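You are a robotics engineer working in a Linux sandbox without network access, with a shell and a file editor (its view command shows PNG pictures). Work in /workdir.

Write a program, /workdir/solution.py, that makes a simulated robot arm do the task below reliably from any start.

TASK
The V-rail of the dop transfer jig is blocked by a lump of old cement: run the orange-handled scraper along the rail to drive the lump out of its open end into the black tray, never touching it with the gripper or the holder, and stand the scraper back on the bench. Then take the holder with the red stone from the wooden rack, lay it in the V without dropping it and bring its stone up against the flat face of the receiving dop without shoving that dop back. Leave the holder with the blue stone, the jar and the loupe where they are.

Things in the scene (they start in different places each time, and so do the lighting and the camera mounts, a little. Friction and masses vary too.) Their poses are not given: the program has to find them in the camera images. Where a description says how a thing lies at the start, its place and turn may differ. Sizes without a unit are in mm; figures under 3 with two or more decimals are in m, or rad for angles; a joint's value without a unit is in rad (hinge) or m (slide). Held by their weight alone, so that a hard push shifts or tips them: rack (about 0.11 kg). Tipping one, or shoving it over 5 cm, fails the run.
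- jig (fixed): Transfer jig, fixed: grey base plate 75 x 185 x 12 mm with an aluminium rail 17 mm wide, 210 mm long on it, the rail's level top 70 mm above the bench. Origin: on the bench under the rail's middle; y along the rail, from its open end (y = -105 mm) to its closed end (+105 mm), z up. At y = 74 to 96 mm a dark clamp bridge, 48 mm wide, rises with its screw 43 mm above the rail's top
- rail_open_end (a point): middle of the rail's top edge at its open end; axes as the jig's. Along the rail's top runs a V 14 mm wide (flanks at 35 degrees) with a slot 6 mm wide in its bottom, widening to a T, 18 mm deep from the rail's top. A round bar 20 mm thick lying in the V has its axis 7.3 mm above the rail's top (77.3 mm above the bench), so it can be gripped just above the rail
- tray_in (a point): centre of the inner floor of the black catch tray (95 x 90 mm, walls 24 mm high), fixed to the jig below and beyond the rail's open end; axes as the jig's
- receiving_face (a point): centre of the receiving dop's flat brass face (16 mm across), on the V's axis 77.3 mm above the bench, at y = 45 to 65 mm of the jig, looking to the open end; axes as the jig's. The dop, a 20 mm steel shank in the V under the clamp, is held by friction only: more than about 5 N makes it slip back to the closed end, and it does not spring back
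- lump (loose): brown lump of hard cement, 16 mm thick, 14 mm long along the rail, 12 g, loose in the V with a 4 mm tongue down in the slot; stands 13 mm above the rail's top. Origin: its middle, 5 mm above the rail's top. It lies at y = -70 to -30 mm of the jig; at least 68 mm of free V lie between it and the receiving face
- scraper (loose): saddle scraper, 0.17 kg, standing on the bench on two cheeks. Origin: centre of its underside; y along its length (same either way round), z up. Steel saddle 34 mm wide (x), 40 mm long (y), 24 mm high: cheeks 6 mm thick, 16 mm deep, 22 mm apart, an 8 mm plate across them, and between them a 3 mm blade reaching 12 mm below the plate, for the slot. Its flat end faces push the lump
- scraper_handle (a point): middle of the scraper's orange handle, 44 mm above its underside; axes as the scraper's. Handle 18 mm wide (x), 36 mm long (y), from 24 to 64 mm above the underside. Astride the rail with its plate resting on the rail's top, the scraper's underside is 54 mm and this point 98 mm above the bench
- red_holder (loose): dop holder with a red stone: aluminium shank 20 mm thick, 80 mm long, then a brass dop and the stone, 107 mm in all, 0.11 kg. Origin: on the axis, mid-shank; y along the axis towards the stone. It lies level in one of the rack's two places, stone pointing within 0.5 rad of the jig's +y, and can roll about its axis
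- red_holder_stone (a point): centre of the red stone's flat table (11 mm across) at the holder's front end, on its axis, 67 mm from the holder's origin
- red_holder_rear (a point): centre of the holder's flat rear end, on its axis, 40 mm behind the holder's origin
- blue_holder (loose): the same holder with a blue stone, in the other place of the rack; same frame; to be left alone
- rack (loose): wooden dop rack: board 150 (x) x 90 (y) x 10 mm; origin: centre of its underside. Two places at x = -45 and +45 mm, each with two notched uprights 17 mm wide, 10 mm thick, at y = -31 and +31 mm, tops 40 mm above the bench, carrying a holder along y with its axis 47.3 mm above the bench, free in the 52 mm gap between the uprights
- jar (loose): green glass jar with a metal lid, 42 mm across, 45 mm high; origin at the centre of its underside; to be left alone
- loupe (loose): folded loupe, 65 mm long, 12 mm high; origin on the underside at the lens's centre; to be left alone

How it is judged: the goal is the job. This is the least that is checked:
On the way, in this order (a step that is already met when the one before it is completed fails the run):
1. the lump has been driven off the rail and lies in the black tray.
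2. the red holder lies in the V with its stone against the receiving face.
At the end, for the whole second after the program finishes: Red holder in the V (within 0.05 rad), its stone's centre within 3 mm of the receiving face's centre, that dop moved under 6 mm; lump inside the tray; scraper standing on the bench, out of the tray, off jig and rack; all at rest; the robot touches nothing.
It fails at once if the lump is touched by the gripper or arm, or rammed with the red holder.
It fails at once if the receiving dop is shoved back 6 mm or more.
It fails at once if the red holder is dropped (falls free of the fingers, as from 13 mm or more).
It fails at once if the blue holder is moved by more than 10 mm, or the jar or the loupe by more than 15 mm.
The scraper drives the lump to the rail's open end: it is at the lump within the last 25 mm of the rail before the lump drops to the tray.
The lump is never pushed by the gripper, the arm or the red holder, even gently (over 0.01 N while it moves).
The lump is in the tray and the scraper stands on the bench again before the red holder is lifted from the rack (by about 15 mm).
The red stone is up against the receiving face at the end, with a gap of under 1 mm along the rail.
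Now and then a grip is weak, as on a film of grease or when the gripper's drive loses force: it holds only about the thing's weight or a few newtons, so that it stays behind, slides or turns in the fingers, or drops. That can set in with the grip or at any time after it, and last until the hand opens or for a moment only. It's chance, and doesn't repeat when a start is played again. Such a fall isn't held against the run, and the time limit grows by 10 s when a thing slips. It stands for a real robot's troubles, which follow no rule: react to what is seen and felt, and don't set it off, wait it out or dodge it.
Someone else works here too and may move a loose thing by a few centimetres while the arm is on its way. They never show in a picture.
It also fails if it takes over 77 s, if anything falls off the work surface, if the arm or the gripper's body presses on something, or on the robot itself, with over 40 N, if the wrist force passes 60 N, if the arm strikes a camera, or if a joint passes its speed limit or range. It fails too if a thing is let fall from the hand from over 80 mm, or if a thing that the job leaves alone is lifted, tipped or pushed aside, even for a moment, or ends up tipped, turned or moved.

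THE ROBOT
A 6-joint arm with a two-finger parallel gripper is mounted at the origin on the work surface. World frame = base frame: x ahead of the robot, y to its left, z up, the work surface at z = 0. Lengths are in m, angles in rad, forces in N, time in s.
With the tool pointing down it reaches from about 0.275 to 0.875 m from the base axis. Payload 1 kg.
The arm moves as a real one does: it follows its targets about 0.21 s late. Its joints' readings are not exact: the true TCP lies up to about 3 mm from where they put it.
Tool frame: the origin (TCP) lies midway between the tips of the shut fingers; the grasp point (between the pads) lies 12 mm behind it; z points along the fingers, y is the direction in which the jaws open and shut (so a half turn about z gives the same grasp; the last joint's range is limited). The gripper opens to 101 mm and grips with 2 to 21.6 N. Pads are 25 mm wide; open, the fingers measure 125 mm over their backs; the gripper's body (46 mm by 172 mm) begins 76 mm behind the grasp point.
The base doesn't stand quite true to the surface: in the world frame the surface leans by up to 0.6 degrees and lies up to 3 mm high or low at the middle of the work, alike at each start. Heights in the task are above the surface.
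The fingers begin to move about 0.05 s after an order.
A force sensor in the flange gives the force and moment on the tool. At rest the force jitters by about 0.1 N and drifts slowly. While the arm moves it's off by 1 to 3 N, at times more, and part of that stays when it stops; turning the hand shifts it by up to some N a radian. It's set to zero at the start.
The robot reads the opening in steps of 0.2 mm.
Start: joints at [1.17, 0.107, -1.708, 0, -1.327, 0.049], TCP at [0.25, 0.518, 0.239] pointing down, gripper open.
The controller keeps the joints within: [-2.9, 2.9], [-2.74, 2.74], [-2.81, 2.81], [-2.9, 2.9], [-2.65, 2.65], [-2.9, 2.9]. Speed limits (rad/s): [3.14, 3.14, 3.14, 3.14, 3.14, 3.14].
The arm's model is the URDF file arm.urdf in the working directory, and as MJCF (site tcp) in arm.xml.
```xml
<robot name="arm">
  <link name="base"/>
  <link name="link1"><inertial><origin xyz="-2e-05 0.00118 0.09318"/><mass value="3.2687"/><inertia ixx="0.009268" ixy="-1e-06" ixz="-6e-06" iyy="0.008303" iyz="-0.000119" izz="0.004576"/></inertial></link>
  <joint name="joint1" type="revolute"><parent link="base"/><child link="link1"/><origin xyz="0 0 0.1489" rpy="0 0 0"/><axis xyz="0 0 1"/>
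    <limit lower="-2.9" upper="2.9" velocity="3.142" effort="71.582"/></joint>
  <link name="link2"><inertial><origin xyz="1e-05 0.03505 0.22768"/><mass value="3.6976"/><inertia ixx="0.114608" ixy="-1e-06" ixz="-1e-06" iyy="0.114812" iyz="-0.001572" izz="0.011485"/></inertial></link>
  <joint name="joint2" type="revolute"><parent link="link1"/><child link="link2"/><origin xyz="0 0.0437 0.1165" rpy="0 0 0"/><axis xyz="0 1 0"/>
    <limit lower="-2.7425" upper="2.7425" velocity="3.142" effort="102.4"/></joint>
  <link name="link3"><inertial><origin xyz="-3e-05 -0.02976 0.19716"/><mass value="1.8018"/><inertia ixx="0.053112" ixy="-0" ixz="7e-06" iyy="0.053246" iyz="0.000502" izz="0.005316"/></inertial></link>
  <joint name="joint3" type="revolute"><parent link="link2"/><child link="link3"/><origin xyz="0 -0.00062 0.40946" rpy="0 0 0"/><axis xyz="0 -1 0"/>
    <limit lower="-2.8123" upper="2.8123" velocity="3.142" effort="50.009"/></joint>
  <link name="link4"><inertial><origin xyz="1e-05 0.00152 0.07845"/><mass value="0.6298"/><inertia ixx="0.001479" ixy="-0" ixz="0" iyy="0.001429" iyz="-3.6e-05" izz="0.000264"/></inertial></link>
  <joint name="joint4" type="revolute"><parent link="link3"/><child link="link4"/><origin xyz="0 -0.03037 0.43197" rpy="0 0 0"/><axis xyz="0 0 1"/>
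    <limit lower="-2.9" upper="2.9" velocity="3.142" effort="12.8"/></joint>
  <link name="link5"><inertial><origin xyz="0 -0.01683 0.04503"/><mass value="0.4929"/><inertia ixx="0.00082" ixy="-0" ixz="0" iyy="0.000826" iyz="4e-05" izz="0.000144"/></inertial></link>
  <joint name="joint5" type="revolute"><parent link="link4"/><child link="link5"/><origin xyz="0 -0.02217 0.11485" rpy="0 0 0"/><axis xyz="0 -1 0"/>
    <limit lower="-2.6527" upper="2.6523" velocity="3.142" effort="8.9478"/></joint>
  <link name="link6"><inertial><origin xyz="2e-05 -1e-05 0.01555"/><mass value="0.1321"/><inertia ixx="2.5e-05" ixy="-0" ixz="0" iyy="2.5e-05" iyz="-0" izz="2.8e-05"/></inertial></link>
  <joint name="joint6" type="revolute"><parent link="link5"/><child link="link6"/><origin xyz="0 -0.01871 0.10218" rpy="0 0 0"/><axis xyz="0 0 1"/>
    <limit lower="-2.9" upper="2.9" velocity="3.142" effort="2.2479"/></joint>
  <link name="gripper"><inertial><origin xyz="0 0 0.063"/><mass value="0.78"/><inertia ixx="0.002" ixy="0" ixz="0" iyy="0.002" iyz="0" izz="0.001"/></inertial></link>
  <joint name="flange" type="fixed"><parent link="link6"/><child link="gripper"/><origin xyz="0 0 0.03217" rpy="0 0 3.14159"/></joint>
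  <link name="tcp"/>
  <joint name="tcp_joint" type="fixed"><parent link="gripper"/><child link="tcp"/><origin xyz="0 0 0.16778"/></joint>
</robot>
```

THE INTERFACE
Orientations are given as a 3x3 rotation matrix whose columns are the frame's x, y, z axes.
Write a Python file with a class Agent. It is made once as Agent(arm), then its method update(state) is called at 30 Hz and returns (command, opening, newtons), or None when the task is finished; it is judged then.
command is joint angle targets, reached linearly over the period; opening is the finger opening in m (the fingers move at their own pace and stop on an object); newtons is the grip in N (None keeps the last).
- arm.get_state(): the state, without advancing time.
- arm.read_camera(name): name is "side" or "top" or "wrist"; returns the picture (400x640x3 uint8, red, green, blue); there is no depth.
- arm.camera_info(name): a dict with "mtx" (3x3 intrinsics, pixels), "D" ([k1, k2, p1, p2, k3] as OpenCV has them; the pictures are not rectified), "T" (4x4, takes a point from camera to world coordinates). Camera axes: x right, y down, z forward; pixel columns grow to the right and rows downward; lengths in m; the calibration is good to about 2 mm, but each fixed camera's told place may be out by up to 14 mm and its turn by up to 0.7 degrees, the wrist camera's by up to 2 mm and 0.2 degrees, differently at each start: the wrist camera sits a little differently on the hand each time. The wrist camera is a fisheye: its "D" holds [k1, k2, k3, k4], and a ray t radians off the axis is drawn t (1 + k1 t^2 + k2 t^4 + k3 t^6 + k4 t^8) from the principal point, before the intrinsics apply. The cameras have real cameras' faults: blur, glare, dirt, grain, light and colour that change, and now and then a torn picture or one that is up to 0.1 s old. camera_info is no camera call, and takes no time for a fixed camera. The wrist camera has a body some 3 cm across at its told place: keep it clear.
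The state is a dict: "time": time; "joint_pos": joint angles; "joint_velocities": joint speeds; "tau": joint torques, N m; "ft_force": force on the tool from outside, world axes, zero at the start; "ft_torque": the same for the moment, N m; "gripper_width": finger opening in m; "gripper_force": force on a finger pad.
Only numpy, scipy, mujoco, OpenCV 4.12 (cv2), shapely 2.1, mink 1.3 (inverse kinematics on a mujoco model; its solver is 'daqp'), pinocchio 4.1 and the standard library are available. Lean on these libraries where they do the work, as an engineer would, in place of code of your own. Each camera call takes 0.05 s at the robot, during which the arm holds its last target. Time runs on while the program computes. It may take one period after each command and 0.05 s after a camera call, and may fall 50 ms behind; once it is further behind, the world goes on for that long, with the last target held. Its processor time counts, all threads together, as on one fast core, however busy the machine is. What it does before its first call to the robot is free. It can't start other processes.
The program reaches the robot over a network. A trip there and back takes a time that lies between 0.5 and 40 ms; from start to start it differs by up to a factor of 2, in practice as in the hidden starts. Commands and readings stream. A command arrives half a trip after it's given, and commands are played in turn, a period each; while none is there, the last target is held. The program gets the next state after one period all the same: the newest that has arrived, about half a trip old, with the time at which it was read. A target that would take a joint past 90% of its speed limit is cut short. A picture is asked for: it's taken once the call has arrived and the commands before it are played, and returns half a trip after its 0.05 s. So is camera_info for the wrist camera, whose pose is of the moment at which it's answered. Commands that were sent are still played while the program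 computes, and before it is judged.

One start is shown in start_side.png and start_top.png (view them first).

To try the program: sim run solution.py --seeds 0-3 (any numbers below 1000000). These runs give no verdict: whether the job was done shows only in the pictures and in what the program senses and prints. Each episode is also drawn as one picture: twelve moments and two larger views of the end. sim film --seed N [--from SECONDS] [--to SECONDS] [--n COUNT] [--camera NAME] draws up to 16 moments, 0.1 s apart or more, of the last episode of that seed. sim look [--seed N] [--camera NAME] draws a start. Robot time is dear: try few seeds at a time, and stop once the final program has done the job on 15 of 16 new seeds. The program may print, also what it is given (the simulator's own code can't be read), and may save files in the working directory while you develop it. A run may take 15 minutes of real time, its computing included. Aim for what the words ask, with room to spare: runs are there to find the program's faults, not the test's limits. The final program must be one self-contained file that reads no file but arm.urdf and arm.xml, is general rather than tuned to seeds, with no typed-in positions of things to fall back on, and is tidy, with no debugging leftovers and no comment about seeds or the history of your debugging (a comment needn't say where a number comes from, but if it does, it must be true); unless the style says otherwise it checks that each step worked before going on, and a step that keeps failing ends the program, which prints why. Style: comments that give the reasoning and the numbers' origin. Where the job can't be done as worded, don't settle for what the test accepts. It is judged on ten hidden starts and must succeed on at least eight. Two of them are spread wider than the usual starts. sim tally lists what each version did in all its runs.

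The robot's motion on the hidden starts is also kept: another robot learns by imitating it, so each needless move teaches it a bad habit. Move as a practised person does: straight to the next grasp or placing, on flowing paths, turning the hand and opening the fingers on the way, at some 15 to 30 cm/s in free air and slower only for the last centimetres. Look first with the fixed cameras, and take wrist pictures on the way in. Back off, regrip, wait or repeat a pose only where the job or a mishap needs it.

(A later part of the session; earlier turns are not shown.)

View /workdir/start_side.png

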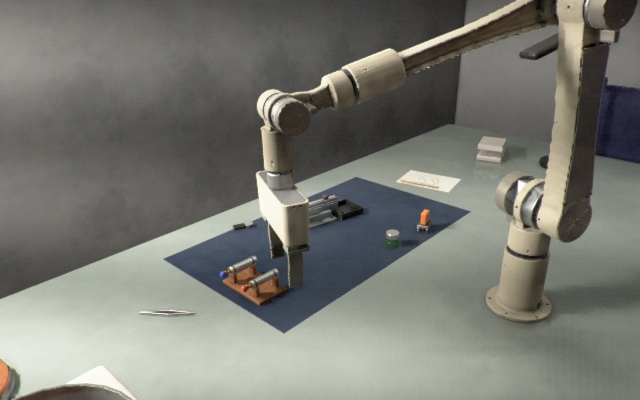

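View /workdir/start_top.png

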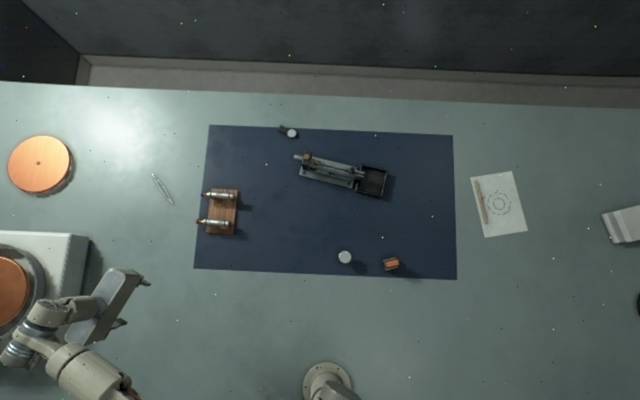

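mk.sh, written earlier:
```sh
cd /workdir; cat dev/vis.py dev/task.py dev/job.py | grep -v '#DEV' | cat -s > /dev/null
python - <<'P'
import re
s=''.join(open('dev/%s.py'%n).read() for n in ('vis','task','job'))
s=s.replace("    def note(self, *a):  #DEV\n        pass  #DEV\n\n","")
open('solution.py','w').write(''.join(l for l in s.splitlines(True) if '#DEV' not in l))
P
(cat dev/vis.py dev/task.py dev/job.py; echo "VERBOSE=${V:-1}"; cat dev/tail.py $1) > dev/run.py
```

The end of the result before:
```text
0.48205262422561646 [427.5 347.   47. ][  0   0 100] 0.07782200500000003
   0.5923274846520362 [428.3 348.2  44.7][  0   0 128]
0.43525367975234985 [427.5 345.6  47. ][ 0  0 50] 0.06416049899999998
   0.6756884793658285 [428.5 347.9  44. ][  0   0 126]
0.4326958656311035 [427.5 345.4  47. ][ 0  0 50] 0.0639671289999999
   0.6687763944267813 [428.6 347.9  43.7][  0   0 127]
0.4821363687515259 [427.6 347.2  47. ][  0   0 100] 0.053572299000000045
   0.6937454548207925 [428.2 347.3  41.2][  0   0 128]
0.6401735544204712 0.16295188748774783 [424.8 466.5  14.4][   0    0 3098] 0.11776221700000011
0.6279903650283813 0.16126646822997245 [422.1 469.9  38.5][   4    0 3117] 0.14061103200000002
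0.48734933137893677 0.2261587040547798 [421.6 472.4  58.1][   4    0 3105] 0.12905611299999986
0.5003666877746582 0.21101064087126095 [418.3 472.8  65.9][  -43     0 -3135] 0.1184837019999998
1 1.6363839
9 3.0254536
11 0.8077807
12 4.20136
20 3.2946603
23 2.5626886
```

```bash
cd /workdir; python - <<'E'
import sys; sys.path.insert(0,'dev'); from ed import edit
edit('dev/task.py',
("def spot(","# ------",'''def spot_scraper(view, rest, turning, reach):
    """Coarse pose of the scraper in a wrist picture, up to `reach` and `turning` from `rest`."""
    match, T = yield from search(view, SCRAPER, rest, np.arange(-turning, turning + 0.1, 0.2), reach, 3 * MM + reach / 100)
    return T if match > 0.55 else None


def spot_holder(view, rest, turning, reach):
    """The same for the red holder. Its shank takes on the look of its surroundings, so the stone is
    found first; the rest lies where brass next to it is followed by two edges 20 mm apart."""
    stone, span = apply(rest, HOLDER.anchor), (-reach / MM, reach / MM)
    red, place = richest(view, shift(*stone), span, span, 0, (4, 4), redness, cell=2 + reach // 0.2)
    if red < 0.15:
        return None
    yield
    poses = [shift(*stone + place) @ turn(yaw) @ shift(*-stone) @ rest for yaw in np.arange(-turning, turning, 0.03)]

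    def colours(xs, ys):
        points = np.array([(x, y, 0) for x in xs for y in ys]) * MM
        return view.sample(view.project(np.array([apply(T, points) for T in poses])))

    shank = np.arange(-35, 36, 5)
    inside = colours((-7, 7), shank)
    steps = np.linalg.norm(contrasts(inside - colours((-13, 13), shank)), axis=2)
    edges = steps.reshape(len(poses), 2, -1).min(1).mean(1)
    neck = brassiness(colours((-2, 2), (43, 47, 51))).mean(1) - brassiness(inside).mean(1)
    return poses[np.argmax(edges * neck)]


'''))
edit('dev/job.py',
("thickness, grasp, top, rests, least_match):\n        self.name, self.model = name, model","spot, thickness, grasp, top, rests):\n        self.name, self.model, self.spot = name, model, spot"),
("        self.least_match = least_match  # below this correlation, what was found is something else\n",""),
('SCRAPER, 18 * MM','SCRAPER, spot_scraper, 18 * MM'),("HOLDER, 20 * MM","HOLDER, spot_holder, 20 * MM"),
("ASTRIDE)], 0.6)","ASTRIDE)])"),("V_AXIS)], 0.2)","V_AXIS)])"),("match > self.scraper.least_match","match > 0.6"),
('''        match, guess = yield from spot(view, thing.model, thing.pose, np.arange(-0.6, 0.7, 0.15), 70 * MM)
''','''        guess = yield from thing.spot(view, thing.pose, 0.6, 70 * MM)
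        if guess is None:
            return False
'''),("self.note(thing.name, match, quality","self.note(thing.name, quality"),("if match < thing.least_match or quality < 0.4","if quality < 0.45"),
("            match, T = yield from spot(view","        if results:",'''            T = yield from thing.spot(view, shift(*thing.pose[:2, 3], self.jig[2, 3]) @ rest, np.pi, reach)
            if T is not None:
                quality, T = fit(view, thing.model, T, (0.01, 0.01, 0.008, 0.03, 0.03, 0.1), 8.0)
                self.note('seek', quality, T)  #DEV
                if quality > 0.45:
                    results.append((quality, T))
'''))
E
sh dev/mk.sh; cat >> dev/lib.py <<'E'
def run(g):
    try:
        while 1: next(g)
    except StopIteration as e: return e.value
E
cat > dev/a7.py <<'E'
from lib import *
P,L,N=load('data/r_1526241.pkl'); P1,_=load('data/s1.pkl'); P2,_,_=load('data/r_1488765.pkl')
import time
for p in [P[11],P[12],P[13],P1[3],P1[4],P2[13],P2[14],P[19]]:
    v=mk(p); t=time.process_time(); T=run(spot_holder(v,shift(.45,.37,.047)@turn(.3),.6,.07)); t=time.process_time()-t; q,T2=fit(v,HOLDER,T,(0.005, 0.005, .006, 0.004, 0.002, 0.1)); print(v.eye[2].round(3),fm(T),round(t,3),q,fm(T2))
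for z in (.01,.025,.047,.077):
    t=time.process_time(); T=run(spot_holder(v,shift(.45,.37,z),3.14,.13));q,T=fit(v,HOLDER,T,(0.01, 0.01, 0.008, 0.03, 0.03, 0.1),8); print(q,fm(T),time.process_time()-t)
E
python dev/a7.py; sim run dev/run.py --seeds 1-2
```

```text
0.284 [427.5 349.5  47. ][ 0  0 90] 0.007 0.6028967807343285 [428.3 348.2  44.7][  0   0 127]
0.224 [429.3 349.7  47. ][  0   0 120] 0.005 0.6778423409463943 [428.6 347.9  44. ][  0   0 126]
0.218 [429.5 349.5  47. ][ 0  0 90] 0.005 0.6700737208019646 [428.6 348.   43.7][  0   0 127]
0.314 [427.5 349.5  47. ][ 0  0 90] 0.004 0.6795018527690112 [428.4 346.9  41.5][  0   0 125]
0.245 [427.6 349.4  47. ][ 0  0 60] 0.005 0.6782601974694915 [428.6 347.1  43. ][  0   0 128]
0.223 [429.5 349.5  47. ][ 0  0 90] 0.005 0.6764038112276151 [428.6 348.1  43.5][  0   0 126]
0.186 [430.7 350.6  47. ][  0   0 210] 0.005 0.41902633339657286 [430.9 348.   43.5][  0   0 225]
0.279 [427.5 349.5  47. ][ 0  0 90] 0.004 0.6882897954320146 [428.2 347.3  41.2][  0   0 128]
0.6058156271275984 [428.1 345.2  18.3][-23   2 109] 0.0294413790000001
0.6142144579059087 [427.6 346.1  32.2][ 44   3 111] 0.03149025399999994
0.6893983527536481 [428.2 347.4  41.2][  5  -4 128] 0.0270044519999999
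0.5601862963575007 [427.3 349.   57.9][-100    7  123] 0.028319995000000153
seed 1: ran (50.58 s, 0.05 s of it while the program computed)
  peaks (forces smoothed over 0.04 s; joint_speed as a share of its limit): {'wrist_N': 33.84, 'joint_speed': 0.41}
  printed:
    0.47 #0 survey 0.66 0.88 [505.9 106.5   0. ][  0   0 200] [ 471.1 -229.8    0. ][   0    0 -100]
    2.73 #1 jig [0.43, 0.51] [511.   83.    2.1][ -4   2 194]
    2.77 #1 brass 56.42 51.00
    2.77 #1 dop 0.61 50.73
    2.77 #1 empty 1.45 12.27
    3.87 #2 scraper 0.63 [ 477.8 -257.    -0.5][ -1   0 -57]
    4.83 #3 scraper 0.66 [ 475.9 -250.    -1.9][ -3  -1 -56]
    4.83 #3 aim change [-1.9  7.1 -0.2  0.9  0. ]
    5.99 #3 grip 17.96 19.99
    6.05 #4 in hand 0.80 [-2.7 -0.2  0. ][ 1 -1  0]
    6.55 #5 held 0.77 0.17 [-2.8  0.1  0.4][ 1 -1  0]
    8.28 #6 held 0.71 0.31 [-2.7 -0.2  0.3][ 1 -1  0]
    8.35 #6 jig [0.67, 0.67] [511.8  88.5  -0.6][  1   2 193]
    8.38 #6 brass 59.61 50.00
    8.38 #6 dop 0.66 50.64
    8.94 #7 held 0.68 0.35 [-2.7 -0.2  0.3][ 1 -1  0]
    8.97 #7 jig [0.73] [511.9  86.4  -1.3][ -3   2 195]
    9.01 #7 brass 54.34 50.00
    9.01 #7 dop 0.75 51.33
    9.01 #7 aim change [ 0.1 -2.  -1.4  1.9  0. ]
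    10.04 #7 touch True [ 0.6  0.1 -0.3  0.2 -0.1]
    12.67 #8 held 0.80 0.09 [-2.7 -0.2 -0. ][ 1 -1  0]
    12.67 #8 lump 13.95 [  35. -125.   10.]
    14.10 #8 touch True [ 0.3 -0.1  0.8  0.  -0.1]
    14.43 #9 rack 0.76 0.81 [423.8 371.8  47.3][  0   0 195]
    14.57 #10 scraper 0.74 [ 477.3 -250.4    0. ][  1  -1 -41]
    14.57 #10 lump 0.00 [ -43. -178.   10.]
    17.26 #11 red holder 0.60 [428.3 348.1  44.6][  0   0 127]
    18.25 #12 red holder 0.63 [428.8 347.5  40.9][  2   0 126]
    18.25 #12 aim change [ 0.5 -0.7 -1.3 -0.3  0. ]
    19.28 #12 grip 19.49 20.00
    19.35 #13 in hand 0.59 [-2.3  0.4 -0.9][1 0 1]
    21.25 #14 held 0.64 0.13 [-2.2  0.2 -1. ][1 0 2]
    21.32 #14 jig [0.65, 0.65] [512.1  85.2  -0.9][  1   1 192]
    21.35 #14 dop 0.65 50.59
    22.07 #15 held 0.63 0.09 [-2.3  0.3 -1.1][1 0 2]
    22.11 #15 jig [0.71] [511.8  87.7  -1.7][ -2   2 195]
    22.14 #15 dop 0.72 50.51
    22.14 #15 aim change [-0.2  2.4 -0.1  2.5  0. ]
    23.14 #15 touch True [ 0.6  0.  -1.4  0.8 -0.4]
    24.33 #16 held 0.64 0.45 [-2.2 -0.1 -1.4][2 0 2]
    24.37 #16 jig [0.7] [511.9  87.5  -1.7][ -3   3 193]
    24.40 #16 dop 0.73 50.83
    24.43 #16 gap 0.64 [-0.5 -0.9  0.4  7.1 -2.   5. ]
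    24.43 #16 face True
    25.70 #17 held 0.64 0.51 [-2.2 -0.1 -1.4][2 0 2]
    25.73 #17 jig [0.7] [511.9  87.4  -1.7][ -2   3 193]
    25.77 #17 dop 0.73 52.63
    25.80 #17 gap 0.65 [-0.5 -1.1 -0.2  1.4 -2.6  4.8]
    25.80 #17 face False
    26.80 #18 held 0.64 0.46 [-2.2 -0.1 -1.4][2 0 2]
    26.83 #18 jig [0.69] [511.9  87.3  -1.6][ -2   3 193]
    26.87 #18 dop 0.73 52.63
    26.90 #18 gap 0.65 [-0.5 -1.1 -0.3  2.2 -2.6  5.1]
    26.90 #18 face False
    27.90 #19 jig [0.63] [511.8  86.6  -0.1][ -7   3 194]
    27.93 #19 dop 0.75 52.97
    27.97 #19 gap 0.65 [ 0.3 -1.  -3.4  5.2 -2.7  5.4]
    28.06 #20 jig [0.63] [512.   86.5  -0.2][ -7   3 194]
    28.09 #20 dop 0.77 52.95
    28.12 #20 gap 0.67 [ 0.2 -1.  -3.7  4.4 -2.8  5.8]
    28.23 #21 jig [0.63] [512.   86.6  -0.1][ -7   3 194]
    28.26 #21 dop 0.74 52.94
    28.29 #21 gap 0.68 [ 0.3 -1.3 -4.7 -2.9 -2.9  5.2]
    At 28.3 s the stone isn't up against the face.
    29.16 #22 seek 0.49 [501.8 184.   -8.9][   16     1 -2961]
    29.19 #22 seek 0.41 [495.  190.3  15.8][   25     0 -2901]
    29.23 #22 seek 0.52 [490.8 191.4  57.3][   50    -3 -2924]
    29.26 #22 seek 0.51 [490.6 191.3  58.3][   52    -4 -2925]
    31.86 #23 red holder 0.42 [476.1 195.9  58. ][   50    -2 -2735]
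    32.48 #24 red holder 0.45 [492.2 200.6  58.8][   50     1 -2952]
    32.62 #25 red holder 0.50 [493.2 199.2  60.3][   49     0 -2931]
    33.52 #26 red holder 0.49 [493.7 198.1  65. ][   48     4 -2934]
    33.52 #26 aim change [ 0.5 -1.1  1.5 -2.7  0. ]
    34.42 #26 grip 47.52 19.99
    At 34.4 s the fingers missed the red holder.
    35.68 #27 seek 0.45 [512.9  87.  -18.9][ 28   2 165]
    35.72 #27 seek 0.53 [492.4 201.1  41.5][  -32    -1 -2897]
    35.75 #27 seek 0.50 [492.8 199.7  56.5][   22     2 -2926]
    35.78 #27 seek 0.51 [493.2 199.2  59.3][   18     1 -2932]
    35.91 #28 red holder 0.51 [491.8 201.1  40.1][  -32    -3 -2900]
    36.91 #29 red holder 0.41 [490.2 201.4  37.4][  -32    -6 -2891]
    37.04 #30 red holder 0.38 [504.8 207.9  39.7][ -33   -3 3106]
    37.17 #31 red holder 0.43 [491.8 201.   51. ][  -32    -5 -2902]
    37.30 #32 red holder 0.36 [504.9 207.3  42. ][ -32   -4 3108]
    37.42 #33 red holder 0.36 [504.8 206.7  43.6][ -33   -5 3101]
    37.56 #34 red holder 0.44 [491.6 201.1  51.1][  -31    -5 -2900]
    37.69 #35 red holder 0.44 [491.4 201.1  49.7][  -32    -5 -2895]
    At 37.7 s the wrist camera doesn't show what was expected.
    38.78 #36 seek 0.47 [512.7  83.   -9.6][-27   0 180]
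    38.82 #36 seek 0.50 [490.4 200.2  33.6][    3     0 -2894]
    38.85 #36 seek 0.50 [491.6 199.7  45.6][   47     2 -2889]
    38.88 #36 seek 0.45 [491.3 198.2  60.7][  -10     0 -2915]
    39.01 #37 red holder 0.50 [492.2 199.9  41.2][    1     0 -2888]
    40.01 #38 red holder 0.38 [489.5 204.8  41.8][    1     0 -2902]
    40.17 #39 red holder 0.36 [515.2 202.8  41. ][   2    0 2947]
    40.30 #40 red holder 0.39 [489.3 202.8  42.6][    2     0 -2895]
    40.42 #41 red holder 0.41 [515.7 202.3  46.1][   2    0 2948]
    40.56 #42 red holder 0.43 [516.6 202.4  44.1][   1    0 2924]
    40.69 #43 red holder 0.40 [515.9 202.4  44.6][   2    0 2937]
    40.82 #44 red holder 0.41 [486.3 202.1  31.3][    2     0 -2849]
    At 40.8 s the wrist camera doesn't show what was expected.
    41.94 #45 seek 0.49 [512.3  85.2  -2.7][  9  -1 174]
    41.98 #45 seek 0.48 [512.9  84.7   6.1][-10  -4 170]
    42.01 #45 seek 0.48 [492.8 199.2  59. ][   27     2 -2933]
    42.04 #45 seek 0.44 [491.8 198.4  62.6][   16     0 -2911]
    44.58 #46 red holder 0.40 [503.1  49.  -11.7][  9  -2 229]
    45.24 #47 red holder 0.52 [523.8  57.4 -11.4][  9  -1 221]
    46.57 #48 red holder 0.47 [529.2  65.9  -2.5][  9  -2 209]
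    46.57 #48 aim change [  5.5   8.5   4.4 -11.8   0. ]
    47.73 #49 red holder 0.48 [526.6  57.7   3.1][  9  -2 204]
    47.73 #49 aim change [-2.6 -8.3  0.1 -5.7  0. ]
    48.89 #50 red holder 0.49 [526.1  62.5  -1.9][  8  -2 207]
    48.89 #50 aim change [-0.6  4.8  0.1  3.6  0. ]
    At 49.2 s the fingers came down on something at the red holder.
    Giving up at 49.2 s: 5 tries with the red holder have failed
    data/r_1555249.pkl
seed 2: ran (58.54 s)
  peaks (forces smoothed over 0.04 s; joint_speed as a share of its limit): {'wrist_N': 8.63, 'joint_speed': 0.25}; upsets: ['scraper was moved 19 mm at 3.1 s']
  printed:
    0.47 #0 survey 0.65 0.89 [603.6  77.3   0. ][   0    0 -200] [ 417.1 -194.2    0. ][   0    0 -400]
    2.57 #1 jig [0.33, 0.62] [588.1  80.2  -1. ][   2    0 -181]
    2.60 #1 brass 32.09 57.00
    2.60 #1 dop 0.61 56.29
    2.60 #1 empty 1.45 17.77
    3.69 #2 scraper 0.75 [ 417.4 -205.1   -1.3][  -1   -1 -252]
    4.72 #3 scraper 0.67 [ 418.2 -208.7   -2.2][   0   -2 -245]
    4.72 #3 aim change [ 0.8 -3.5 -0.7  7.5  0. ]
    5.92 #3 grip 17.96 19.93
    5.98 #4 in hand 0.74 [-0.6  0.9 -1.9][ 3 -1  0]
    6.48 #5 held 0.70 0.84 [-0.5 -0.1 -2.9][ 4 -1  0]
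    8.22 #6 held 0.74 0.38 [-0.7  1.  -1.3][ 5 -1  1]
    8.28 #6 jig [0.7, 0.7] [588.5  83.4  -2.5][   1    1 -186]
    8.32 #6 brass 31.37 54.00
    8.32 #6 dop 0.60 56.08
    8.88 #7 held 0.77 0.36 [-0.8  1.6 -0.8][ 4 -2  1]
    8.92 #7 jig [0.71] [587.9  81.4  -2.9][  -1    0 -184]
    8.95 #7 brass 22.62 56.00
    8.95 #7 dop 0.75 57.57
    8.95 #7 aim change [-0.7 -1.9 -0.8  1.9  0. ]
    10.05 #7 touch True [ 1.2  0.2 -0.6  0.3  0.5]
    12.75 #8 held 0.75 0.67 [-0.6  0.4 -2.1][ 5 -1  1]
    12.75 #8 lump 18.03 [  39. -131.   10.]
    14.35 #8 touch True [ 1.3 -0.6 -1.4  0.4 -0.6]
    14.68 #9 rack 0.75 0.80 [599.  294.4  47.3][  0   0 282]
    14.81 #10 scraper 0.70 [ 421.6 -210.    -2.4][   2   -1 -228]
    14.81 #10 lump 0.99 [ -11. -159.   10.]
    17.20 #11 red holder 0.69 [583.3 284.7  45.3][  1   0 213]
    18.17 #12 red holder 0.73 [584.5 285.   44.2][  1   0 220]
    18.17 #12 aim change [ 1.2  0.2 -1.   7.1  0. ]
    19.23 #12 grip 19.49 20.00
    19.30 #13 in hand 0.68 [-0.5 -0.3 -1.6][1 0 0]
    20.93 #14 held 0.70 0.24 [-0.6 -0.1 -1.2][2 0 1]
    21.00 #14 jig [0.69, 0.69] [588.4  82.2  -3.3][   0    1 -185]
    21.03 #14 dop 0.58 56.90
    21.80 #15 held 0.69 0.39 [-0.7 -0.2 -1.4][2 0 1]
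    21.83 #15 jig [0.75] [588.6  82.4  -3.1][  -1    1 -184]
    21.87 #15 dop 0.71 56.84
    21.87 #15 aim change [ 0.3  0.4 -0.2  1.1  0. ]
    22.80 #15 touch True [ 0.4 -0.3  0.4  0.4 -0.5]
    24.09 #16 held 0.63 0.60 [-0.7 -0.6 -2. ][1 0 1]
    24.12 #16 jig [0.74] [588.4  81.7  -2.1][  -5    1 -185]
    24.16 #16 dop 0.76 56.89
    24.19 #16 gap 0.59 [  0.   -0.8  -0.4  -2.7   1.1 -35.4]
    24.19 #16 face True
    25.43 #17 held 0.64 0.57 [-0.6 -0.7 -2. ][1 0 1]
    25.46 #17 jig [0.74] [588.4  81.7  -2.1][  -5    1 -185]
    25.49 #17 dop 0.70 58.24
    25.52 #17 gap 0.58 [ -0.   -0.7  -0.1   3.1  -0.9 -33.7]
    25.52 #17 face False
    26.52 #18 held 0.63 0.58 [-0.6 -0.7 -2. ][1 0 1]
    26.56 #18 jig [0.75] [588.4  81.7  -2.1][  -5    1 -185]
    26.59 #18 dop 0.70 58.26
    26.62 #18 gap 0.57 [ -0.   -0.7  -0.1   4.9  -0.9 -33.5]
    26.62 #18 face False
    27.62 #19 jig [0.69] [587.9  81.6  -1.2][  -5    0 -186]
    27.66 #19 dop 0.72 58.84
    27.69 #19 gap 0.71 [ 0.4 -1.1 -2.4  7.2  0.2  4.5]
    27.79 #20 jig [0.69] [587.8  81.3  -1.1][  -7    0 -186]
    27.82 #20 dop 0.71 59.10
    27.86 #20 gap 0.69 [ 0.2 -1.2 -2.5  5.2 -0.   4. ]
    27.96 #21 jig [0.68] [587.9  81.6  -1.1][  -7    0 -187]
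    27.99 #21 dop 0.69 58.77
    28.02 #21 gap 0.70 [ 0.3 -1.2 -2.9  4.   0.4  4. ]
    At 28.0 s the stone isn't up against the face.
    28.89 #22 seek 0.52 [586.1  66.3  15.3][ -12    1 -199]
    28.93 #22 seek 0.54 [586.   66.8  20.4][ -36    3 -200]
    28.96 #22 seek 0.59 [586.3  69.8  48.9][ -12    1 -192]
    28.99 #22 seek 0.72 [586.7  72.5  72. ][  -7   -3 -182]
    29.12 #23 red holder 0.73 [586.7  72.4  72.2][  -7   -3 -181]
    29.92 #24 red holder 0.69 [586.5  72.2  70.1][  -7   -2 -190]
    29.92 #24 aim change [-0.1 -0.2 -0.1 -9.5  0. ]
    30.98 #24 grip 19.49 19.99
    31.05 #25 in hand 0.61 [-0.8  0.4  1.5][0 0 2]
    31.78 #26 held 0.62 0.27 [-0.7  0.5  1.9][0 0 3]
    31.82 #26 jig [0.75] [588.5  82.1  -2.8][  -2    1 -184]
    31.85 #26 dop 0.70 58.23
    31.88 #26 gap 0.58 [  0.6  -1.1  -0.7  11.3  -1.8 -22. ]
    31.88 #26 face True
    32.52 #27 held 0.62 0.36 [-0.7  0.4  1.9][1 0 3]
    32.55 #27 jig [0.75] [588.5  82.   -2.6][  -2    1 -184]
    32.58 #27 dop 0.69 58.31
    32.62 #27 gap 0.58 [  0.6  -1.2  -1.   -9.5   0.1 -24.5]
    32.62 #27 face True
    33.95 #28 held 0.62 0.40 [-0.7  0.3  1.8][1 0 3]
    33.98 #28 jig [0.77] [588.5  82.1  -2.8][  -1    1 -184]
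    34.02 #28 dop 0.68 59.38
    34.05 #28 gap 0.57 [  0.6  -1.1  -1.1   0.1  -0.5 -21.4]
    34.05 #28 face False
    35.05 #29 jig [0.68] [587.7  81.6  -0.6][  -7   -1 -189]
    35.08 #29 dop 0.72 59.84
    35.12 #29 gap 0.70 [ 0.5 -1.1 -3.1 -4.2  1.7  4.6]
    35.21 #30 jig [0.69] [587.9  81.5  -1.1][  -7    0 -187]
    35.24 #30 dop 0.76 59.97
    35.27 #30 gap 0.70 [ 0.3 -1.  -2.8 -0.1  1.3  5.4]
    35.38 #31 jig [0.67] [587.8  81.6  -0.7][  -7    0 -187]
    35.41 #31 dop 0.77 59.92
    35.44 #31 gap 0.70 [ 0.4 -0.9 -2.6  3.7  1.2  3.8]
    At 35.4 s the stone isn't up against the face.
    36.31 #32 seek 0.51 [586.9  66.6   9.9][   3    1 -250]
    36.34 #32 seek 0.53 [585.8  68.   18.6][ -10    3 -209]
    36.38 #32 seek 0.57 [586.1  71.   46.5][  12    0 -198]
    36.41 #32 seek 0.71 [586.6  73.4  71.3][ -13   -4 -185]
    36.54 #33 red holder 0.71 [586.8  73.3  71.4][ -13   -3 -180]
    37.34 #34 red holder 0.68 [587.1  73.8  73.8][ -13   -3 -181]
    37.34 #34 aim change [ 0.3  0.4  0.1 -0.9  0. ]
    38.41 #34 grip 19.49 20.00
    38.47 #35 in hand 0.63 [-0.6  0.4  2.6][0 0 1]
    39.20 #36 held 0.64 0.15 [-0.6  0.4  2.9][2 0 1]
    39.23 #36 jig [0.78] [588.5  82.1  -3. ][  -1    1 -185]
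    39.27 #36 dop 0.66 59.38
    39.30 #36 gap 0.57 [  0.4  -0.6   0.4 -10.   -0.6 -22.3]
    39.30 #36 face True
    39.96 #37 held 0.63 0.33 [-0.6  0.1  2.5][1 0 1]
    39.99 #37 jig [0.78] [588.5  82.1  -3. ][  -1    1 -185]
    40.02 #37 dop 0.65 59.33
    40.06 #37 gap 0.56 [  0.5  -0.8  -0.2 -10.1  -0.9 -22.8]
    40.06 #37 face True
    41.23 #38 held 0.63 0.33 [-0.6  0.1  2.5][1 0 1]
    41.26 #38 jig [0.77] [588.5  82.1  -3. ][  -1    1 -185]
    41.29 #38 dop 0.65 59.37
    41.33 #38 gap 0.57 [  0.6  -0.9  -0.5 -16.5  -0.9 -24.9]
    41.33 #38 face False
    42.33 #39 jig [0.67] [587.4  81.6  -0.3][  -7   -1 -191]
    42.36 #39 dop 0.74 59.84
    42.39 #39 gap 0.70 [ 0.3 -1.2 -2.2  7.   1.   7.7]
    42.49 #40 jig [0.7] [587.9  81.5  -0.9][  -7    0 -187]
    42.52 #40 dop 0.75 59.97
    42.56 #40 gap 0.70 [ 0.3 -0.9 -2.4  6.5  0.8  5.1]
    42.66 #41 jig [0.69] [587.9  81.6  -0.9][  -7    0 -187]
    42.69 #41 dop 0.74 59.86
    42.73 #41 gap 0.70 [ 0.2 -0.9 -2.4  7.2  0.7  5.3]
    At 42.7 s the stone isn't up against the face.
    43.58 #42 seek 0.50 [587.4  67.2  13.4][  -3    2 -243]
    43.62 #42 seek 0.52 [586.2  68.6  20.8][ -11    3 -204]
    43.65 #42 seek 0.58 [586.6  71.6  49.2][   1    2 -195]
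    43.68 #42 seek 0.71 [587.   73.7  71.7][  -4   -3 -181]
    43.82 #43 red holder 0.70 [586.8  73.8  72.4][  -4   -3 -183]
    44.61 #44 red holder 0.69 [587.1  74.1  74.8][  -5   -3 -181]
    44.61 #44 aim change [0.3 0.2 0.3 2.  0. ]
    45.67 #44 grip 19.49 20.00
    45.74 #45 in hand 0.61 [-0.7  0.1  1.6][0 0 0]
    46.34 #46 held 0.62 0.16 [-0.6 -0.   1.6][1 0 0]
    46.38 #46 jig [0.77] [588.6  82.2  -2.9][  -1    1 -185]
    46.41 #46 dop 0.66 59.40
    46.44 #46 gap 0.57 [  0.4  -0.9  -0.3  -1.3  -1.3 -20.2]
    46.44 #46 face True
    47.08 #47 held 0.62 0.24 [-0.6  0.   1.7][1 0 0]
    47.11 #47 jig [0.77] [588.6  82.3  -2.6][  -1    1 -184]
    47.14 #47 dop 0.69 59.29
    47.17 #47 gap 0.59 [  0.4  -1.   -0.8 -15.7  -0.4 -23.9]
    47.17 #47 face True
    48.48 #48 held 0.63 0.39 [-0.6 -0.   1.8][2 0 0]
    48.51 #48 jig [0.78] [588.5  82.   -3. ][  -1    1 -184]
    48.54 #48 dop 0.68 59.92
    48.58 #48 gap 0.58 [  0.4  -0.8  -0.2  -9.2  -0.3 -23.4]
    48.58 #48 face False
    49.57 #49 jig [0.69] [587.5  81.5  -0.6][  -8    0 -190]
    49.60 #49 dop 0.73 60.33
    49.63 #49 gap 0.70 [ 0.2 -1.3 -2.8  1.7  0.9  8.2]
    49.73 #50 jig [0.69] [587.9  81.5  -1. ][  -7   -1 -187]
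    49.77 #50 dop 0.74 60.40
    49.80 #50 gap 0.69 [ 0.4 -1.2 -3.   2.8  1.6  4.1]
    49.90 #51 jig [0.69] [587.9  81.5  -1.1][  -7    0 -187]
    49.93 #51 dop 0.74 60.47
    49.97 #51 gap 0.70 [ 0.2 -1.1 -2.9  2.4  1.2  5.6]
    At 50.0 s the stone isn't up against the face.
    50.83 #52 seek 0.47 [586.7  67.5  11.8][  10    2 -226]
    50.87 #52 seek 0.53 [585.9  68.2  19.1][ -16    4 -202]
    50.90 #52 seek 0.62 [586.4  71.8  49. ][   0    1 -194]
    50.93 #52 seek 0.70 [586.8  74.2  72. ][  -5   -4 -183]
    51.07 #53 red holder 0.71 [587.   74.3  72.5][  -5   -3 -181]
    51.87 #54 red holder 0.68 [587.1  74.4  74. ][  -6   -3 -182]
    51.87 #54 aim change [ 0.2  0.2  0.2 -0.3  0. ]
    52.93 #54 grip 19.49 20.00
    53.00 #55 in hand 0.61 [-0.7  0.2  1.6][0 0 0]
    53.69 #56 held 0.62 0.19 [-0.7  0.1  1.6][1 0 0]
    53.73 #56 jig [0.77] [588.5  82.1  -2.8][  -1    1 -184]
    53.76 #56 dop 0.68 59.81
    53.79 #56 gap 0.57 [  0.4  -0.8  -0.3   7.7  -1.  -19. ]
    53.79 #56 face True
    54.39 #57 held 0.62 0.31 [-0.6  0.   1.6][1 0 0]
    54.42 #57 jig [0.78] [588.6  82.2  -2.8][  -1    1 -184]
    54.46 #57 dop 0.68 59.74
    54.49 #57 gap 0.57 [  0.4  -0.8  -0.3   6.6  -0.4 -19.8]
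    54.49 #57 face True
    55.73 #58 held 0.61 0.38 [-0.6 -0.   1.5][1 0 0]
    55.76 #58 jig [0.78] [588.5  82.1  -3. ][  -1    1 -184]
    55.79 #58 dop 0.70 59.96
    55.83 #58 gap 0.58 [  0.5  -1.   -0.7 -16.7  -0.2 -25.5]
    55.83 #58 face False
    56.83 #59 jig [0.7] [587.8  81.5  -1.3][  -6    0 -186]
    56.86 #59 dop 0.73 60.52
    56.89 #59 gap 0.70 [ 0.3 -1.1 -2.6  2.9  1.5  4.6]
    56.99 #60 jig [0.69] [587.9  81.5  -1. ][  -7    0 -187]
    57.02 #60 dop 0.74 60.48
    57.06 #60 gap 0.69 [ 0.3 -1.4 -3.3  3.2  1.2  4.3]
    57.16 #61 jig [0.69] [587.9  81.4  -1.2][  -8    0 -187]
    57.19 #61 dop 0.75 60.52
    57.23 #61 gap 0.69 [ 0.3 -1.3 -3.1  1.3  1.3  4.5]
    At 57.2 s the stone isn't up against the face.
    Giving up at 57.2 s: 5 tries with the red holder have failed
    data/r_1556896.pkl
seed 1 drawn, picture: /workdir/pics/film_23_1.png
seed 2 drawn, picture: /workdir/pics/film_23_2.png
2 run
```

```bash
cd /workdir; cat > dev/a8.py <<'E'
from lib import *
ims=[]
for f,ks in (('data/r_1555249.pkl',(16,19)),('data/r_1556896.pkl',(16,19))):
  P,L,N=load(f)
  for k in ks:
    p=P[k]; v=mk(p); J=[n[2][2] for n in N if n[1]==k and n[2][0]=='jig'][0]; fc=[n[2][2] for n in N if n[1]==k and n[2][0]=='dop'][0]*MM
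    v=mk(p,1)
    # unwrap the top line of the cylinder: sample at height of the top for each radius
    cols=[]
    for r in (0,6,10):
        x,y=np.meshgrid(np.arange(-12,12,.16)*MM,np.arange(85,-125,-.16)*MM+fc); im=v.sample(v.project(apply(J,np.stack([x,y,x*0+V_AXIS+r*MM],-1))))
        im=(255*(im[...,::-1]/255).clip(0,1)**.7).astype('u1').copy()
        for yy in (80,14,9,4,0,-5.7,-12,-27,-34.4,-37.6,-96.4,-99.6,-107): cv2.line(im,(60,int((85-yy)/.16)),(72,int((85-yy)/.16)),(0,255,0),1)
        cols.append(im)
    ims.append(np.hstack(cols))
sheet(ims,4)
E
python dev/a8.py; python - <<'E'
import pickle,numpy as np
np.set_printoptions(precision=1,suppress=True,linewidth=200)
for f,a,b in (('data/r_1555249.pkl',22.7,25.8),('data/r_1556896.pkl',22.4,25.5)):
  P,L,N=pickle.load(open(f,'rb')); J=P[16]['jig']
  for st,t,h,o,g in L[::2]:
    if a<st['time']<b: print('%.2f'%st['time'],(t[:3]-J[:3,3])@J[:3,:3]*1e3,(h[:3]-J[:3,3])@J[:3,:3]*1e3,st['ft_force']@J[:3,:3])
E
```

View /workdir/m.png

```text
22.74 [  2.3 -17.7  71.9] [  2.  -18.   78.9] [ 2.2  1.5 -1.2]
22.81 [  2.3 -17.7  70.2] [  2.1 -17.9  76.7] [ 2.4  2.2 -1. ]
22.88 [  2.3 -17.7  68.6] [  2.3 -17.8  74.8] [ 2.4  2.5 -0.6]
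22.94 [  2.3 -17.7  66.9] [  2.4 -17.8  73.1] [ 2.4  2.6 -0.8]
23.01 [  2.3 -17.7  65.2] [  2.4 -17.7  71.4] [ 2.1  2.3 -0.6]
23.07 [  2.3 -17.7  63.7] [  2.9 -17.8  70.4] [1.8 2.9 1.1]
23.14 [  2.9 -17.8  70.4] [  2.9 -17.8  70.4] [-0.1  2.8  5.5]
23.21 [  2.8 -17.6  70.6] [  2.9 -17.8  70.4] [-1.8  3.1  9.3]
23.27 [  2.5 -17.2  71. ] [  2.9 -17.8  70.4] [-1.8  2.7  9. ]
23.34 [  2.3 -16.7  71.3] [  2.9 -17.8  70.4] [-0.9  2.5  6.3]
23.41 [  2.3 -16.1  71.4] [  2.9 -17.8  70.4] [0.5 1.9 4. ]
23.48 [  2.3 -15.6  71.4] [  2.9 -17.8  70.4] [1.3 1.6 2.2]
23.54 [  2.3 -15.   71.4] [  2.9 -17.2  70.4] [1.8 2.  1.2]
23.61 [  2.3 -14.5  71.4] [  2.9 -16.5  70.4] [2.2 1.9 0.2]
23.68 [  2.3 -14.   71.4] [  2.8 -15.9  70.5] [ 2.2  1.6 -0.2]
23.74 [  2.3 -13.4  71.4] [  2.7 -15.2  70.5] [ 2.5  1.6 -0.9]
23.81 [  2.3 -12.9  71.4] [  2.5 -14.7  70.7] [ 2.7  1.4 -0.7]
23.88 [  2.3 -12.4  71.4] [  2.3 -14.2  70.8] [ 2.7  1.8 -0.7]
23.94 [  2.3 -11.8  71.4] [  2.2 -13.6  70.9] [ 3.2  1.7 -1.3]
24.01 [  2.3 -11.3  71.4] [  2.1 -13.1  70.9] [ 2.4  1.9 -0.9]
24.07 [  2.3 -10.8  71.4] [  2.  -12.6  71. ] [ 2.1  1.6 -1.3]
24.14 [  2.3 -10.2  71.4] [  2.  -12.2  71. ] [ 2.2  1.7 -1.5]
24.21 [ 2.3 -9.7 71.4] [  2.  -12.2  71.1] [ 2.1  0.6 -1.2]
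24.27 [  2.  -12.2  71.1] [  2.  -12.2  71.1] [ 2.1 -0.2 -0.9]
24.40 [  2.  -12.2  71.1] [  2.  -12.2  71.2] [ 2.4 -1.6 -1.5]
24.47 [  2.  -12.1  71.1] [  2.  -12.2  71.3] [ 1.9 -1.6 -1.3]
24.53 [  2.  -11.9  71.1] [  2.  -12.2  71.2] [ 2.1 -1.5 -1.4]
24.60 [  2.  -11.4  71.1] [  2.  -12.2  71.2] [ 2.2 -1.6 -1.6]
24.67 [  2.  -10.9  71.1] [  2.  -12.2  71.2] [ 2.4 -1.8 -1.3]
24.73 [  2.  -10.3  71.1] [  2.  -12.2  71.2] [ 2.6 -1.7 -1.5]
24.80 [ 2.  -9.8 71.1] [  2.  -12.2  71.2] [ 2.3 -1.8 -1.6]
24.87 [ 2.  -9.5 71.1] [  2.  -12.2  71.2] [ 2.3 -2.6 -1.3]
24.93 [ 2.  -9.4 71.1] [  2.  -12.1  71.3] [ 2.4 -3.1 -1.5]
25.00 [ 2.  -9.4 71.1] [  2.  -11.5  71.2] [ 2.7 -3.4 -1.4]
25.07 [ 2.  -9.4 71.1] [  2.  -11.   71.2] [ 2.5 -3.5 -1.5]
25.13 [ 2.  -9.4 71.1] [  2.  -10.8  71.2] [ 2.4 -2.9 -1.3]
25.20 [ 2.  -9.4 71.1] [  2.  -10.6  71.2] [ 2.6 -3.2 -1.2]
25.27 [ 2.  -9.4 71.1] [  2.  -10.6  71.2] [ 2.7 -3.4 -0.9]
25.33 [ 2.  -9.4 71.1] [  2.  -10.5  71.2] [ 2.8 -3.2 -1. ]
25.40 [ 2.  -9.4 71.1] [  2.  -10.5  71.2] [ 2.6 -3.1 -1. ]
25.47 [ 2.  -9.4 71.1] [  2.  -10.5  71.2] [ 2.3 -3.1 -1.2]
25.53 [ 2.  -9.4 71.1] [  2.  -10.5  71.2] [ 2.9 -3.1 -1.3]
25.60 [ 2.  -9.4 71.1] [  2.  -10.5  71.2] [ 2.6 -2.9 -1. ]
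25.73 [ 2.  -9.4 71.1] [  2.  -10.5  71.2] [ 2.8 -3.1 -1.2]
22.43 [  0.5 -10.9  73.4] [  0.3 -11.2  81. ] [-0.3 -0.5 -1.2]
22.50 [  0.5 -10.9  71.7] [  0.2 -11.2  78.5] [-0.3 -0.2 -1.5]
22.57 [  0.5 -10.9  70. ] [  0.4 -11.2  76.5] [ 0.1 -0.3 -1.4]
22.63 [  0.5 -10.9  68.4] [  0.6 -11.1  74.8] [-0.2  0.2 -0.9]
22.70 [  0.5 -10.9  66.7] [  0.6 -11.1  73.1] [ 0.1  0.2 -0.4]
22.77 [  0.5 -10.9  65. ] [  0.9 -11.   72.8] [-1.2 -0.5  2.9]
22.83 [  0.8 -11.   72.8] [  0.9 -11.   72.7] [-3.3 -0.7  6.1]
22.90 [  0.7 -10.6  73.2] [  0.9 -11.   72.7] [-4.1 -1.1  8.9]
22.97 [  0.5 -10.1  73.6] [  0.9 -11.   72.7] [-3.3 -0.9  7.4]
23.03 [ 0.5 -9.5 73.8] [  0.9 -11.   72.8] [-2.  -0.7  5.1]
23.10 [ 0.5 -9.  73.8] [  0.9 -11.   72.8] [-1.4 -0.6  3.6]
23.17 [ 0.5 -8.5 73.8] [  0.9 -10.9  72.8] [-0.8 -1.2  2.9]
23.23 [ 0.5 -7.9 73.8] [  0.9 -10.4  72.8] [-0.3 -0.5  2.3]
23.30 [ 0.5 -7.4 73.8] [ 0.9 -9.7 72.8] [-0.1 -0.4  1.6]
23.37 [ 0.5 -6.9 73.8] [ 0.8 -9.  72.8] [0.2 0.  1.2]
23.43 [ 0.5 -6.3 73.8] [ 0.8 -8.3 72.8] [ 0.8 -0.5 -0.4]
23.50 [ 0.5 -5.8 73.8] [ 0.6 -7.8 73. ] [ 0.3 -0.7  0.1]
23.57 [ 0.5 -5.3 73.8] [ 0.3 -7.2 73.2] [ 0.8 -0.7 -0.3]
23.63 [ 0.5 -4.7 73.8] [ 0.2 -6.7 73.2] [ 0.4 -0.4 -0.6]
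23.70 [ 0.5 -4.2 73.8] [ 0.1 -6.2 73.3] [ 0.4 -0.4 -0.3]
23.77 [ 0.5 -3.7 73.8] [ 0.1 -5.6 73.3] [ 0.1 -0.4 -0.4]
23.83 [ 0.5 -3.1 73.8] [ 0.  -5.5 73.3] [ 0.5 -1.2 -0.6]
23.90 [ 0.5 -2.6 73.8] [ 0.  -5.5 73.3] [ 0.1 -2.  -0.3]
23.97 [ 0.5 -2.4 73.8] [ 0.  -5.5 73.3] [ 0.2 -2.5 -0.7]
24.03 [ 0.  -5.5 73.3] [ 0.  -5.5 73.3] [ 0.2 -3.  -0.4]
24.16 [ 0.  -5.5 73.3] [-0.  -5.5 73.4] [ 0.3 -4.4  0. ]
24.23 [ 0.  -5.5 73.3] [-0.  -5.5 73.3] [ 0.3 -4.7  0. ]
24.29 [ 0.  -5.2 73.3] [ 0.1 -5.5 73.3] [-0.1 -4.7  0.2]
24.36 [ 0.  -4.7 73.3] [ 0.1 -5.5 73.3] [ 0.1 -4.7  0.2]
24.43 [ 0.  -4.2 73.3] [ 0.1 -5.5 73.3] [-0.2 -5.   0.3]
24.49 [ 0.  -3.6 73.3] [ 0.1 -5.5 73.3] [ 0.1 -5.   0.2]
24.56 [ 0.  -3.2 73.3] [ 0.1 -5.5 73.3] [ 0.2 -5.2  0.3]
24.62 [ 0.  -3.  73.3] [ 0.1 -5.4 73.3] [ 0.3 -5.6  0.5]
24.69 [ 0.  -3.  73.3] [ 0.1 -4.9 73.3] [ 0.3 -5.8  0.1]
24.76 [ 0.  -3.  73.3] [ 0.  -4.5 73.3] [-0.  -5.5 -0.1]
24.82 [ 0.  -3.  73.3] [ 0.  -4.4 73.3] [ 0.1 -5.6  0. ]
24.89 [ 0.  -3.  73.3] [ 0.  -4.2 73.3] [ 0.7 -6.  -0.2]
24.96 [ 0.  -3.  73.3] [ 0.  -4.2 73.3] [ 0.6 -5.7 -0.2]
25.02 [ 0.  -3.  73.3] [-0.  -4.2 73.3] [ 0.4 -5.7 -0.3]
25.09 [ 0.  -3.  73.3] [-0.  -4.1 73.3] [ 0.4 -6.   0.1]
25.16 [ 0.  -3.  73.3] [-0.  -4.1 73.3] [ 0.6 -5.9 -0.2]
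25.23 [ 0.  -3.  73.3] [-0.  -4.1 73.3] [ 0.1 -5.5 -0.3]
25.29 [ 0.  -3.  73.3] [-0.  -4.1 73.3] [ 0.4 -5.7 -0.4]
25.36 [ 0.  -3.  73.3] [-0.  -4.1 73.4] [ 0.3 -5.6 -0.3]
25.49 [ 0.  -3.  73.3] [-0.  -4.1 73.4] [ 0.5 -5.9 -0.2]
```

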